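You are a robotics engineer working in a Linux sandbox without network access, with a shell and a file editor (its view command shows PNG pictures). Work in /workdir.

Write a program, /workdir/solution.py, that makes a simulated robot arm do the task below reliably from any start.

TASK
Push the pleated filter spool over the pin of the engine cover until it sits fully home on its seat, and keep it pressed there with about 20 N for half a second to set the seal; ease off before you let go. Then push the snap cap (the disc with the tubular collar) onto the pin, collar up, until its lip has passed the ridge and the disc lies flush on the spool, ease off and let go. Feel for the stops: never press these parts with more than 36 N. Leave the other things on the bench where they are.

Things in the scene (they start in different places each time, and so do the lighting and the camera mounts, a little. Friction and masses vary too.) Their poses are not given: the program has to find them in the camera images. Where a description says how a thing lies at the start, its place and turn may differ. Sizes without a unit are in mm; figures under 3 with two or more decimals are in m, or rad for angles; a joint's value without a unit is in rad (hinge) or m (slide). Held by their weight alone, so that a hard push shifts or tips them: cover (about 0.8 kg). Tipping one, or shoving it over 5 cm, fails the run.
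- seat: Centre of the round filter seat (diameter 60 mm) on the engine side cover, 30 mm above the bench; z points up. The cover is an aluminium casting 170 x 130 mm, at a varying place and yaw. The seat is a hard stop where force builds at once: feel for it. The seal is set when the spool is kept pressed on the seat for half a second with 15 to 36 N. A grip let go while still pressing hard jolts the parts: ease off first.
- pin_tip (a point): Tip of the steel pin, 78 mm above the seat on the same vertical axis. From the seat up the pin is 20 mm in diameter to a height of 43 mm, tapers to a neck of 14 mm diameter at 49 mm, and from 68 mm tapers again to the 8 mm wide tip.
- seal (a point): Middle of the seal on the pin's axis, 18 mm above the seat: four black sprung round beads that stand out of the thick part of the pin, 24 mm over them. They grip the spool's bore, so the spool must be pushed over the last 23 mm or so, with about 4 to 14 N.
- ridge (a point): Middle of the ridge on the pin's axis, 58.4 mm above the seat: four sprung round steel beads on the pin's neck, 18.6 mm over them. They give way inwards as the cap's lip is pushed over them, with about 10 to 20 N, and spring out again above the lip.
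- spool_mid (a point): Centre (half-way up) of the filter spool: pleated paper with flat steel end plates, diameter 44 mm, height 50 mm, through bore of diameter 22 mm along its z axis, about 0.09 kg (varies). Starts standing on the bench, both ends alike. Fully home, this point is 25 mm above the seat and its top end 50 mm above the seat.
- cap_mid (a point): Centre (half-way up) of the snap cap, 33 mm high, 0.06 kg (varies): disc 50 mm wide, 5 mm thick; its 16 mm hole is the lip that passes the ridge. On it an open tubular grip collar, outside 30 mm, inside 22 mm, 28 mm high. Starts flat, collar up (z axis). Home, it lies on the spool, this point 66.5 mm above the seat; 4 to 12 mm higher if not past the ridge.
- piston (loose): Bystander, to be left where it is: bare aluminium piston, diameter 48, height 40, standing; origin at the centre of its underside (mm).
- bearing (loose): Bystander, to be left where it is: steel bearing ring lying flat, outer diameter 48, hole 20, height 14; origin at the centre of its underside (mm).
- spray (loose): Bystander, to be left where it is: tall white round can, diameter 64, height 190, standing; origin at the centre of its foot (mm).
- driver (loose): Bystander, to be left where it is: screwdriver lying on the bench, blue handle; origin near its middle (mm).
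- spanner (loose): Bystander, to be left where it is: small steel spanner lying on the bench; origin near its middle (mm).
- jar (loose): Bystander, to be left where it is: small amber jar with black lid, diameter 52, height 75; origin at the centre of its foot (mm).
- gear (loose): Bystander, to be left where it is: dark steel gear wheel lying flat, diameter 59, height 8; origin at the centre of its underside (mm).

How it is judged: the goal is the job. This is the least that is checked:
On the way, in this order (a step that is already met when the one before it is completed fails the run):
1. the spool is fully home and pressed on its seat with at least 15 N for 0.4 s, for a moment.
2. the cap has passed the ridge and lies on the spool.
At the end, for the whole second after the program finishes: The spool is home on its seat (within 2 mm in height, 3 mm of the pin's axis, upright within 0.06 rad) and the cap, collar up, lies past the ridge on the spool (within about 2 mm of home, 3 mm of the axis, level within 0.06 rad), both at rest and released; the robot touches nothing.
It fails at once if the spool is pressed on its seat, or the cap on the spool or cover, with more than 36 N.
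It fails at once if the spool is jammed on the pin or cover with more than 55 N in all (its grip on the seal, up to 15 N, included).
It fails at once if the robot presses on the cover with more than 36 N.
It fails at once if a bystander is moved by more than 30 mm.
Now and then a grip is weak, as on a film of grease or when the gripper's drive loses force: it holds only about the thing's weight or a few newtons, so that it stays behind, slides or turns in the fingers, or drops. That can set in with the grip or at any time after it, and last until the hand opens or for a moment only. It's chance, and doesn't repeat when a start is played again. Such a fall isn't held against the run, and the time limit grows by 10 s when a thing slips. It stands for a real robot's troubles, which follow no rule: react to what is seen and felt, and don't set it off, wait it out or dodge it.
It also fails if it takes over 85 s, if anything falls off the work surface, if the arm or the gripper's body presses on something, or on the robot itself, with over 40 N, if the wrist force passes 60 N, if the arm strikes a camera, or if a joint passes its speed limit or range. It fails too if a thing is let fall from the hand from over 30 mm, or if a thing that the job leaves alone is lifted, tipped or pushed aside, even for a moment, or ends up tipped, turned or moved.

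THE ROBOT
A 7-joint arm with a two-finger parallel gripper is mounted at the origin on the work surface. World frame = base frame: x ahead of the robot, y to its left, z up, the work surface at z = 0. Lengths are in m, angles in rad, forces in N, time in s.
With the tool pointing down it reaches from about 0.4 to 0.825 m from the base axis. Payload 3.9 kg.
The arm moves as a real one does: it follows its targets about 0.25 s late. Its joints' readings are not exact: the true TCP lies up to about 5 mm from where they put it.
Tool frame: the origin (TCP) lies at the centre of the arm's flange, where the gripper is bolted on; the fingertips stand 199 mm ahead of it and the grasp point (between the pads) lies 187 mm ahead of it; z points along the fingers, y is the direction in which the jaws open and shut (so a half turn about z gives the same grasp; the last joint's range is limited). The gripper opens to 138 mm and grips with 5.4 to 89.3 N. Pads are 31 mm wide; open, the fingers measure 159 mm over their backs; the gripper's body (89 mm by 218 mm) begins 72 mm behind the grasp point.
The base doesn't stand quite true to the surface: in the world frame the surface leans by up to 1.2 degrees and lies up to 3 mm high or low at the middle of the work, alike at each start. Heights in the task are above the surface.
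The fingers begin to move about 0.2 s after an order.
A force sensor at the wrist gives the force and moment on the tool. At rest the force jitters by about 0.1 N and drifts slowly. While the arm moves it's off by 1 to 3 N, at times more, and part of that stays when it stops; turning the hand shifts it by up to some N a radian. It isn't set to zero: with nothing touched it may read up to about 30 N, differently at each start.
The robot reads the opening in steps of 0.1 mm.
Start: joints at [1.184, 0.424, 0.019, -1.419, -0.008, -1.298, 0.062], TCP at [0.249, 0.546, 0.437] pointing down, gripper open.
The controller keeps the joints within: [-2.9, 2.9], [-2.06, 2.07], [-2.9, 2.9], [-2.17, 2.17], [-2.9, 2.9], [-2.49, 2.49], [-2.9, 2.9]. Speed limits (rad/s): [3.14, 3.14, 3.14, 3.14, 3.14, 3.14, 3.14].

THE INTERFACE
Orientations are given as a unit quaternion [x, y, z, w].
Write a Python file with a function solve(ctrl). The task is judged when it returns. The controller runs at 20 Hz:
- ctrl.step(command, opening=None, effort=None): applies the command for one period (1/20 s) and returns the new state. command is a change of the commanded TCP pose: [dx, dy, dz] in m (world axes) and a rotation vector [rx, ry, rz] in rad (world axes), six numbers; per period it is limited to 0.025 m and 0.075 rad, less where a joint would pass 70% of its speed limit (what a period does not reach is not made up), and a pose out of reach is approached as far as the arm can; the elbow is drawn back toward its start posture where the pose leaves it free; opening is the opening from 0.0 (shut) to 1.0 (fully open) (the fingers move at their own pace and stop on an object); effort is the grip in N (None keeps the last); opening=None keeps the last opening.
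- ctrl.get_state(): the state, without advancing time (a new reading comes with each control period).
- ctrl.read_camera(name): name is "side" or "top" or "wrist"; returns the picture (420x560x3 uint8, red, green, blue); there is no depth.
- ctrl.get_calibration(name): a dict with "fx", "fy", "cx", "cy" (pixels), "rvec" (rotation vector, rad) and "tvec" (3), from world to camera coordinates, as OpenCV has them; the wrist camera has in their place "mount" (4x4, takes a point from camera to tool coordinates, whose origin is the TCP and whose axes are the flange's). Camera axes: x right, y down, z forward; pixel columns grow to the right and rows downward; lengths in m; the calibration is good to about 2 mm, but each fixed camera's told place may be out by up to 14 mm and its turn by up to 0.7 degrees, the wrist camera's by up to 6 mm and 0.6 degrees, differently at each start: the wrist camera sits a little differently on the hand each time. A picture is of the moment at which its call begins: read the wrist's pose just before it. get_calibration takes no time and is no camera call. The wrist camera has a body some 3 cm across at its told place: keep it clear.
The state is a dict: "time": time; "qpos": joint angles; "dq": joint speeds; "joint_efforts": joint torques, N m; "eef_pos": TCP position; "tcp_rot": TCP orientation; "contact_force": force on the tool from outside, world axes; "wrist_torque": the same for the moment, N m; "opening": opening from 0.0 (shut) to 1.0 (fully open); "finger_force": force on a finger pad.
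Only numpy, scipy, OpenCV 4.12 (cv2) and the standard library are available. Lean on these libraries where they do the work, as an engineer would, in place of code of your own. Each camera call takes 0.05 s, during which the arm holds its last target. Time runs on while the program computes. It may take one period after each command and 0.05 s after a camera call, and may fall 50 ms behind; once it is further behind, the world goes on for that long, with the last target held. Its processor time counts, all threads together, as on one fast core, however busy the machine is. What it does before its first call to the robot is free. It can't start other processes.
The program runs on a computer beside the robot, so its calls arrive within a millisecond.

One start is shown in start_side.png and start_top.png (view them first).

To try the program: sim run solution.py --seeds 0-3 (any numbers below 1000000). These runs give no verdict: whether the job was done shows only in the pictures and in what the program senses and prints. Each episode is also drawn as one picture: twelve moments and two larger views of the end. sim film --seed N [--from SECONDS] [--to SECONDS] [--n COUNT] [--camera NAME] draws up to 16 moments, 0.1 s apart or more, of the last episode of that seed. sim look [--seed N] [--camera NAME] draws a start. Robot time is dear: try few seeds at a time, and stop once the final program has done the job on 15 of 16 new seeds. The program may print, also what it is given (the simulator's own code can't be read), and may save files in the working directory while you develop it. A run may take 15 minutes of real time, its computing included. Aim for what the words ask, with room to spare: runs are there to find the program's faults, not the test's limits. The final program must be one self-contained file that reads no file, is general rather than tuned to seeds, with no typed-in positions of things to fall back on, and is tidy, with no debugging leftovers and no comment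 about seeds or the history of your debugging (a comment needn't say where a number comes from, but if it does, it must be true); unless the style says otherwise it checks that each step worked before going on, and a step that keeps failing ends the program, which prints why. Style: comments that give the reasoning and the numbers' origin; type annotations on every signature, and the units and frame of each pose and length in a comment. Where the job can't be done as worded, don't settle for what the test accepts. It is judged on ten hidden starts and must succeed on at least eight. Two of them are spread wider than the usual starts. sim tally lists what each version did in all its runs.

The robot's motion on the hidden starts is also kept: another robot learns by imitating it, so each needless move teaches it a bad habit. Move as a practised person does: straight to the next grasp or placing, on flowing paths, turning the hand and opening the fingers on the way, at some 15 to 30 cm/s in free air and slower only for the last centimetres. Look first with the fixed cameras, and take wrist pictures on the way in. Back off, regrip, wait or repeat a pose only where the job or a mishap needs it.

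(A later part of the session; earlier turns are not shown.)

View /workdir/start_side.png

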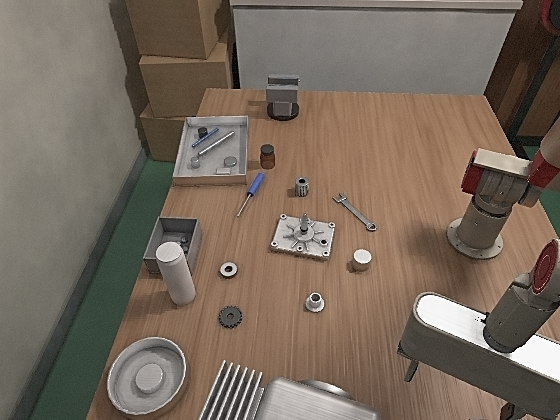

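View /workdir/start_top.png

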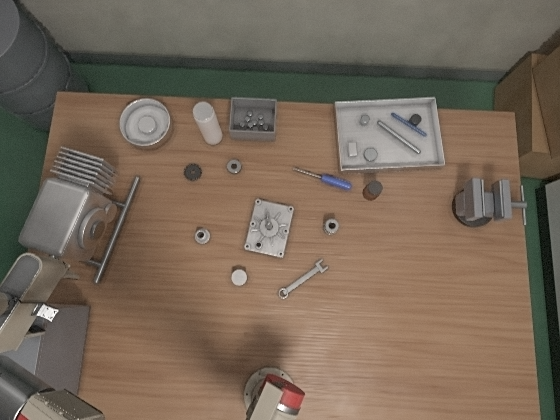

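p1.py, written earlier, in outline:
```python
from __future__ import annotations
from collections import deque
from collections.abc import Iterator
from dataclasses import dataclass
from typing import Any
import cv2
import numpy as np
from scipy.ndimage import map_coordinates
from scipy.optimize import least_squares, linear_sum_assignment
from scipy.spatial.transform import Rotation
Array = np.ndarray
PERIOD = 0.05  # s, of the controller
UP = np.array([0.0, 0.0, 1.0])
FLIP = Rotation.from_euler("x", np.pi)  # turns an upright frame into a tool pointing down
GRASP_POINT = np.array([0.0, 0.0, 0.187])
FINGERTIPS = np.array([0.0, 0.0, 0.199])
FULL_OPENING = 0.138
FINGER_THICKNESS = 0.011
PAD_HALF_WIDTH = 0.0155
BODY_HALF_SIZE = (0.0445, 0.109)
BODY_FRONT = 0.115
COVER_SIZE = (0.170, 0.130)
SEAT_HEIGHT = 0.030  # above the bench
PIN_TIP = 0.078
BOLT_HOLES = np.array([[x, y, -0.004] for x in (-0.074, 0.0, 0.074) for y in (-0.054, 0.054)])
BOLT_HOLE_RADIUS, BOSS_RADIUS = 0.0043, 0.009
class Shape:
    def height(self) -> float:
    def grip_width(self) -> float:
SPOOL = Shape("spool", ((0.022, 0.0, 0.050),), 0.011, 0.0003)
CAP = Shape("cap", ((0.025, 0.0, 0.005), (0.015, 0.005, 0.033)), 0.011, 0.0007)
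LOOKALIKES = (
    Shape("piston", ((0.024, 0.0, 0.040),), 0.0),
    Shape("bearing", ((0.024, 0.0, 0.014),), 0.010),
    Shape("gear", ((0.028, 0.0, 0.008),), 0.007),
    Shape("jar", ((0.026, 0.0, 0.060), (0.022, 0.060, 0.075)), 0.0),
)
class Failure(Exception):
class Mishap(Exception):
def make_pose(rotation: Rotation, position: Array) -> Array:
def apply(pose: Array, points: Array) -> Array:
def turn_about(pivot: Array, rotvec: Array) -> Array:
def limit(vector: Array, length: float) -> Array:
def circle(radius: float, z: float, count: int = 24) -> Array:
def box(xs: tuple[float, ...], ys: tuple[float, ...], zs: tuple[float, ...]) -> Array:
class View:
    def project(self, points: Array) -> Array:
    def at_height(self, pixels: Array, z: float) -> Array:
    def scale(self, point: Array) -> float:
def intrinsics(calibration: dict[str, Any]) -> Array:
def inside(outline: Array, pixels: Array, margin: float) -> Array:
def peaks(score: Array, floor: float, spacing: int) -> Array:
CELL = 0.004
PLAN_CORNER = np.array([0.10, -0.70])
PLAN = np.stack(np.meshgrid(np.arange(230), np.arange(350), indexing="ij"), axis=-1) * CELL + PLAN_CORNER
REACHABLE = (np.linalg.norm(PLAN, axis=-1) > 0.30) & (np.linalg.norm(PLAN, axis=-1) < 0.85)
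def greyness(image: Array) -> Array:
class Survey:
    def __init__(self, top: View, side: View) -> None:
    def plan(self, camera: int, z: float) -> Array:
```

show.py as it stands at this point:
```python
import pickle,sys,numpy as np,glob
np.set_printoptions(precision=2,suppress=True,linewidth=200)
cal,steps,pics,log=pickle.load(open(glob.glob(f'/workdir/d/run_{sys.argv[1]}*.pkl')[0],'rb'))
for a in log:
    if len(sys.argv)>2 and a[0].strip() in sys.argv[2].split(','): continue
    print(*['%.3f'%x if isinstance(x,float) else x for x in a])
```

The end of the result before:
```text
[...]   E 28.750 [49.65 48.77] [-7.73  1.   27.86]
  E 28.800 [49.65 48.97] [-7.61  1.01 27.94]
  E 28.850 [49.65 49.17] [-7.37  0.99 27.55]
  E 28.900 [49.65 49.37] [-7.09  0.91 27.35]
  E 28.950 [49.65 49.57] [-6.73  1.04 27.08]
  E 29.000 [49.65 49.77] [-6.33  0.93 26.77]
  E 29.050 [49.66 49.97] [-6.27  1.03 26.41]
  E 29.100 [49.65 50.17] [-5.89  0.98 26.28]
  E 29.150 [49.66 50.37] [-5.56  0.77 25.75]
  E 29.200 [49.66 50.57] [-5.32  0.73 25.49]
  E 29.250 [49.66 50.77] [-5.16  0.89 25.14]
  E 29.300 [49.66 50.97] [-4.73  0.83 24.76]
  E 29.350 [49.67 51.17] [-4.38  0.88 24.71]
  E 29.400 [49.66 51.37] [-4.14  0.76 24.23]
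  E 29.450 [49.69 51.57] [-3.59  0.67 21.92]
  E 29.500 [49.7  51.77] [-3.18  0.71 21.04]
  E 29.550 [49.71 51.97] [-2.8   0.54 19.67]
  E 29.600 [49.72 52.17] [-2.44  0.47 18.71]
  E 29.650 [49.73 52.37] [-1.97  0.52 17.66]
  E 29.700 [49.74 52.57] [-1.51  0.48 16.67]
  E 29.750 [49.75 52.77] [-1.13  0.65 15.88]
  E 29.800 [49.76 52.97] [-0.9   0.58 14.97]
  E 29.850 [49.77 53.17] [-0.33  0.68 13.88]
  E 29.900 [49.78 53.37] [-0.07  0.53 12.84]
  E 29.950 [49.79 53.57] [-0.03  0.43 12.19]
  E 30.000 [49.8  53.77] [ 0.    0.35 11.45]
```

```bash
cd /workdir; cat > mos.py <<'E'
import pickle,sys,numpy as np,glob,cv2
cal,steps,pics,log=pickle.load(open(glob.glob(f'/workdir/d/run_{sys.argv[1]}*.pkl')[0],'rb'))
t0,t1=float(sys.argv[2]),float(sys.argv[3])
t=[]
for n,s,im in pics:
    if t0<=s['time']<=t1:
        a=im[:330 if n=='wrist' else 420,:,::-1].copy();a=cv2.resize(a,(560,330));cv2.putText(a,'%.2f'%s['time'],(5,20),0,.7,(0,255,0),2);t.append(a)
t=t[:20];t+=[t[0]*0]*(-len(t)%4)
cv2.imwrite('/workdir/d/a.png',np.vstack([np.hstack(t[i:i+4]) for i in range(0,len(t),4)]))
E
python3 mos.py 575 3.8 40
```

View /workdir/d/a.png

View /workdir/pics/film_28_0.png

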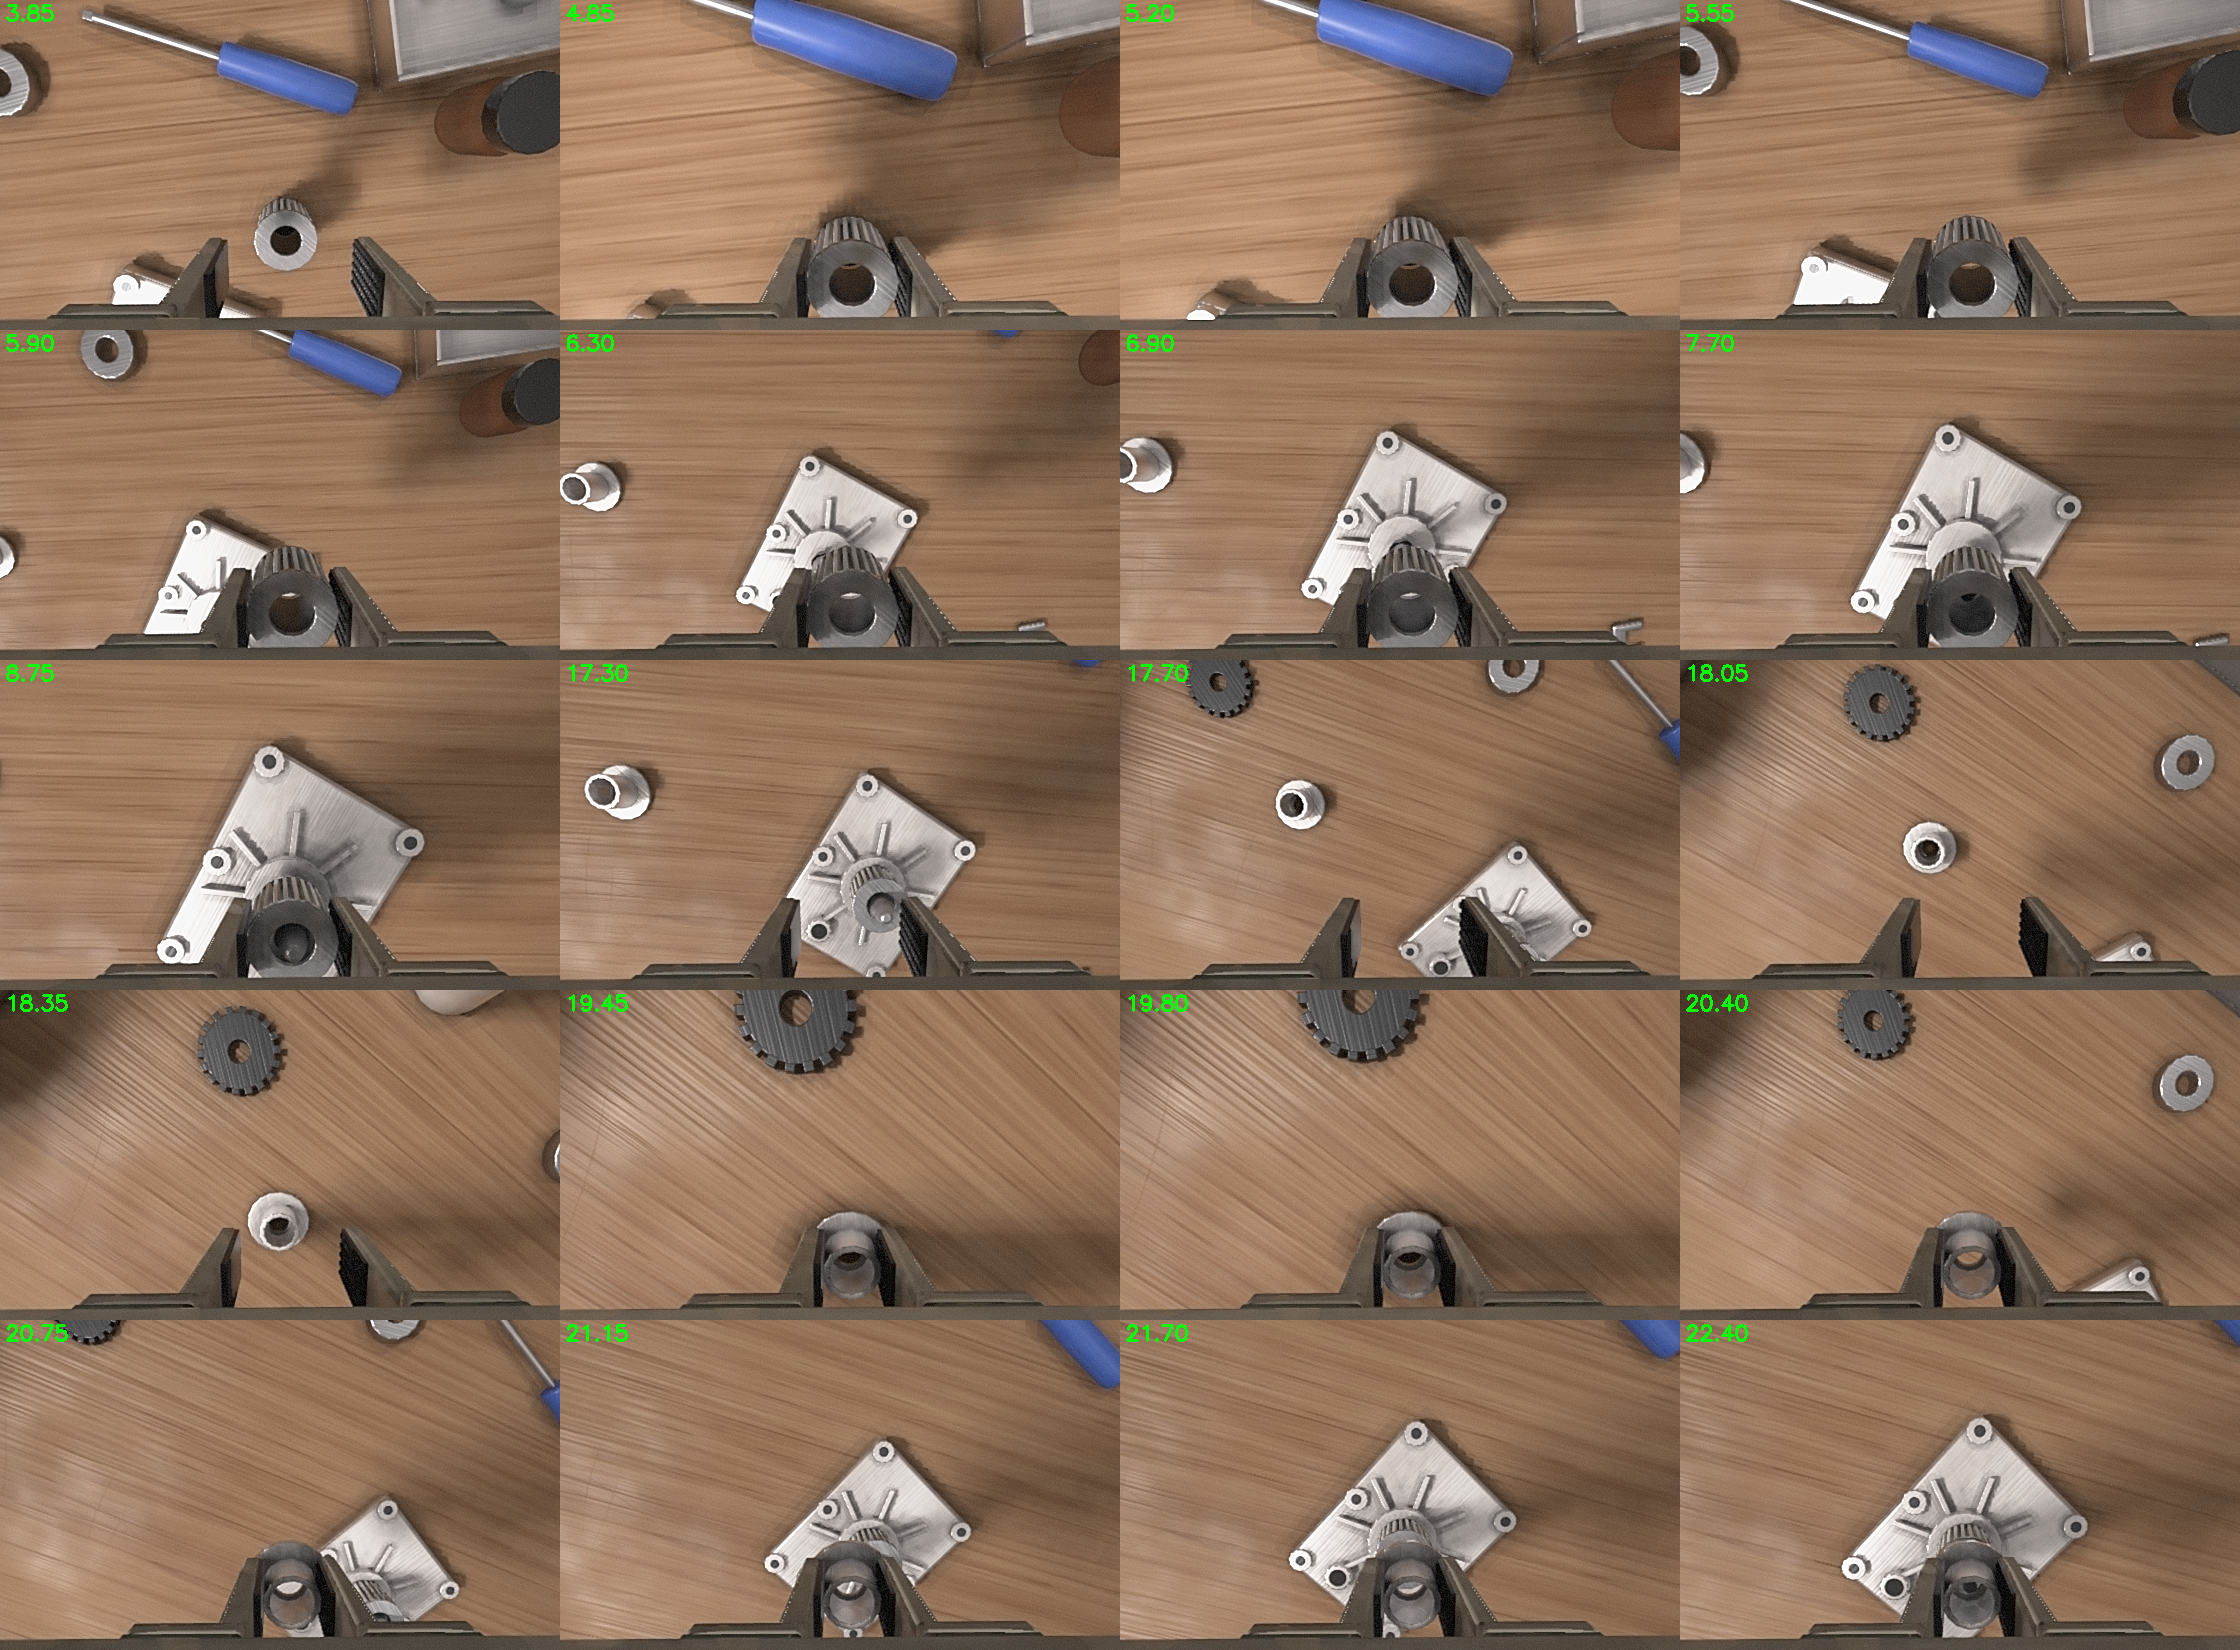

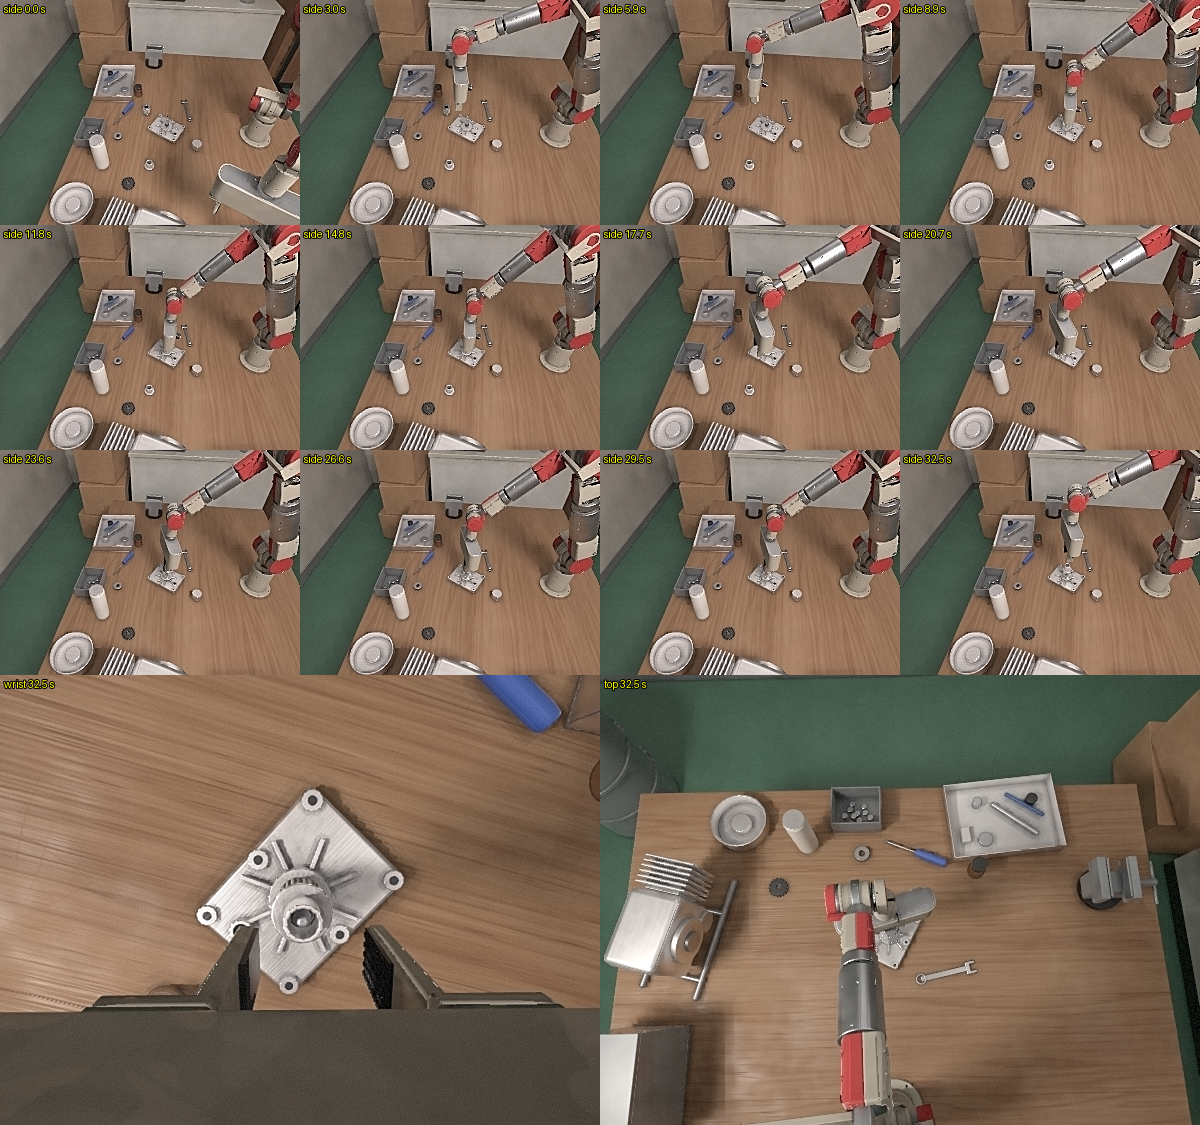

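```bash
cd /workdir; cat > t4.py <<'E'
from p1 import *
import pickle,glob
from scipy.optimize import least_squares
D=[pickle.load(open(f,'rb')) for f in sorted(glob.glob('d/start_*'))]
L=[]
for st,cal,ims in D:
    e=Eye(cal['wrist'],np.eye(4));e.calibrate(e.view(ims['wrist'],np.eye(4),.138))
    g=greyness(ims['wrist']);p=ims['wrist'][:,250:320].astype('f').mean(1);d=np.linalg.norm(np.diff(p,axis=0),axis=1);r=285+np.argmax(d[285:345])+.5
    L.append((View(None,e.matrix,e.mount),r))
f=least_squares(lambda x:[v.project(np.array([x[0],0,x[1]]))[1]-r for v,r in L],[.02,.11],loss='soft_l1');print(f.x,f.fun.round(1),[r for v,r in L])
E
python3 t4.py
```

```text
[0.02221509 0.10330573] [-1.2  0.7  1.  -1.8  1.8 -1.7  1.6  0.8  0.5 -4.2  0.2  0.3  1.1 -3.6
 -2.2  3.4  0.1 -0.4 -1.2 -2.3  2.4  0.2 -3.1  1.2] [np.float64(317.5), np.float64(311.5), np.float64(305.5), np.float64(316.5), np.float64(288.5), np.float64(285.5), np.float64(304.5), np.float64(311.5), np.float64(309.5), np.float64(308.5), np.float64(307.5), np.float64(313.5), np.float64(302.5), np.float64(310.5), np.float64(314.5), np.float64(304.5), np.float64(319.5), np.float64(298.5), np.float64(323.5), np.float64(308.5), np.float64(304.5), np.float64(298.5), np.float64(307.5), np.float64(316.5)]
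```

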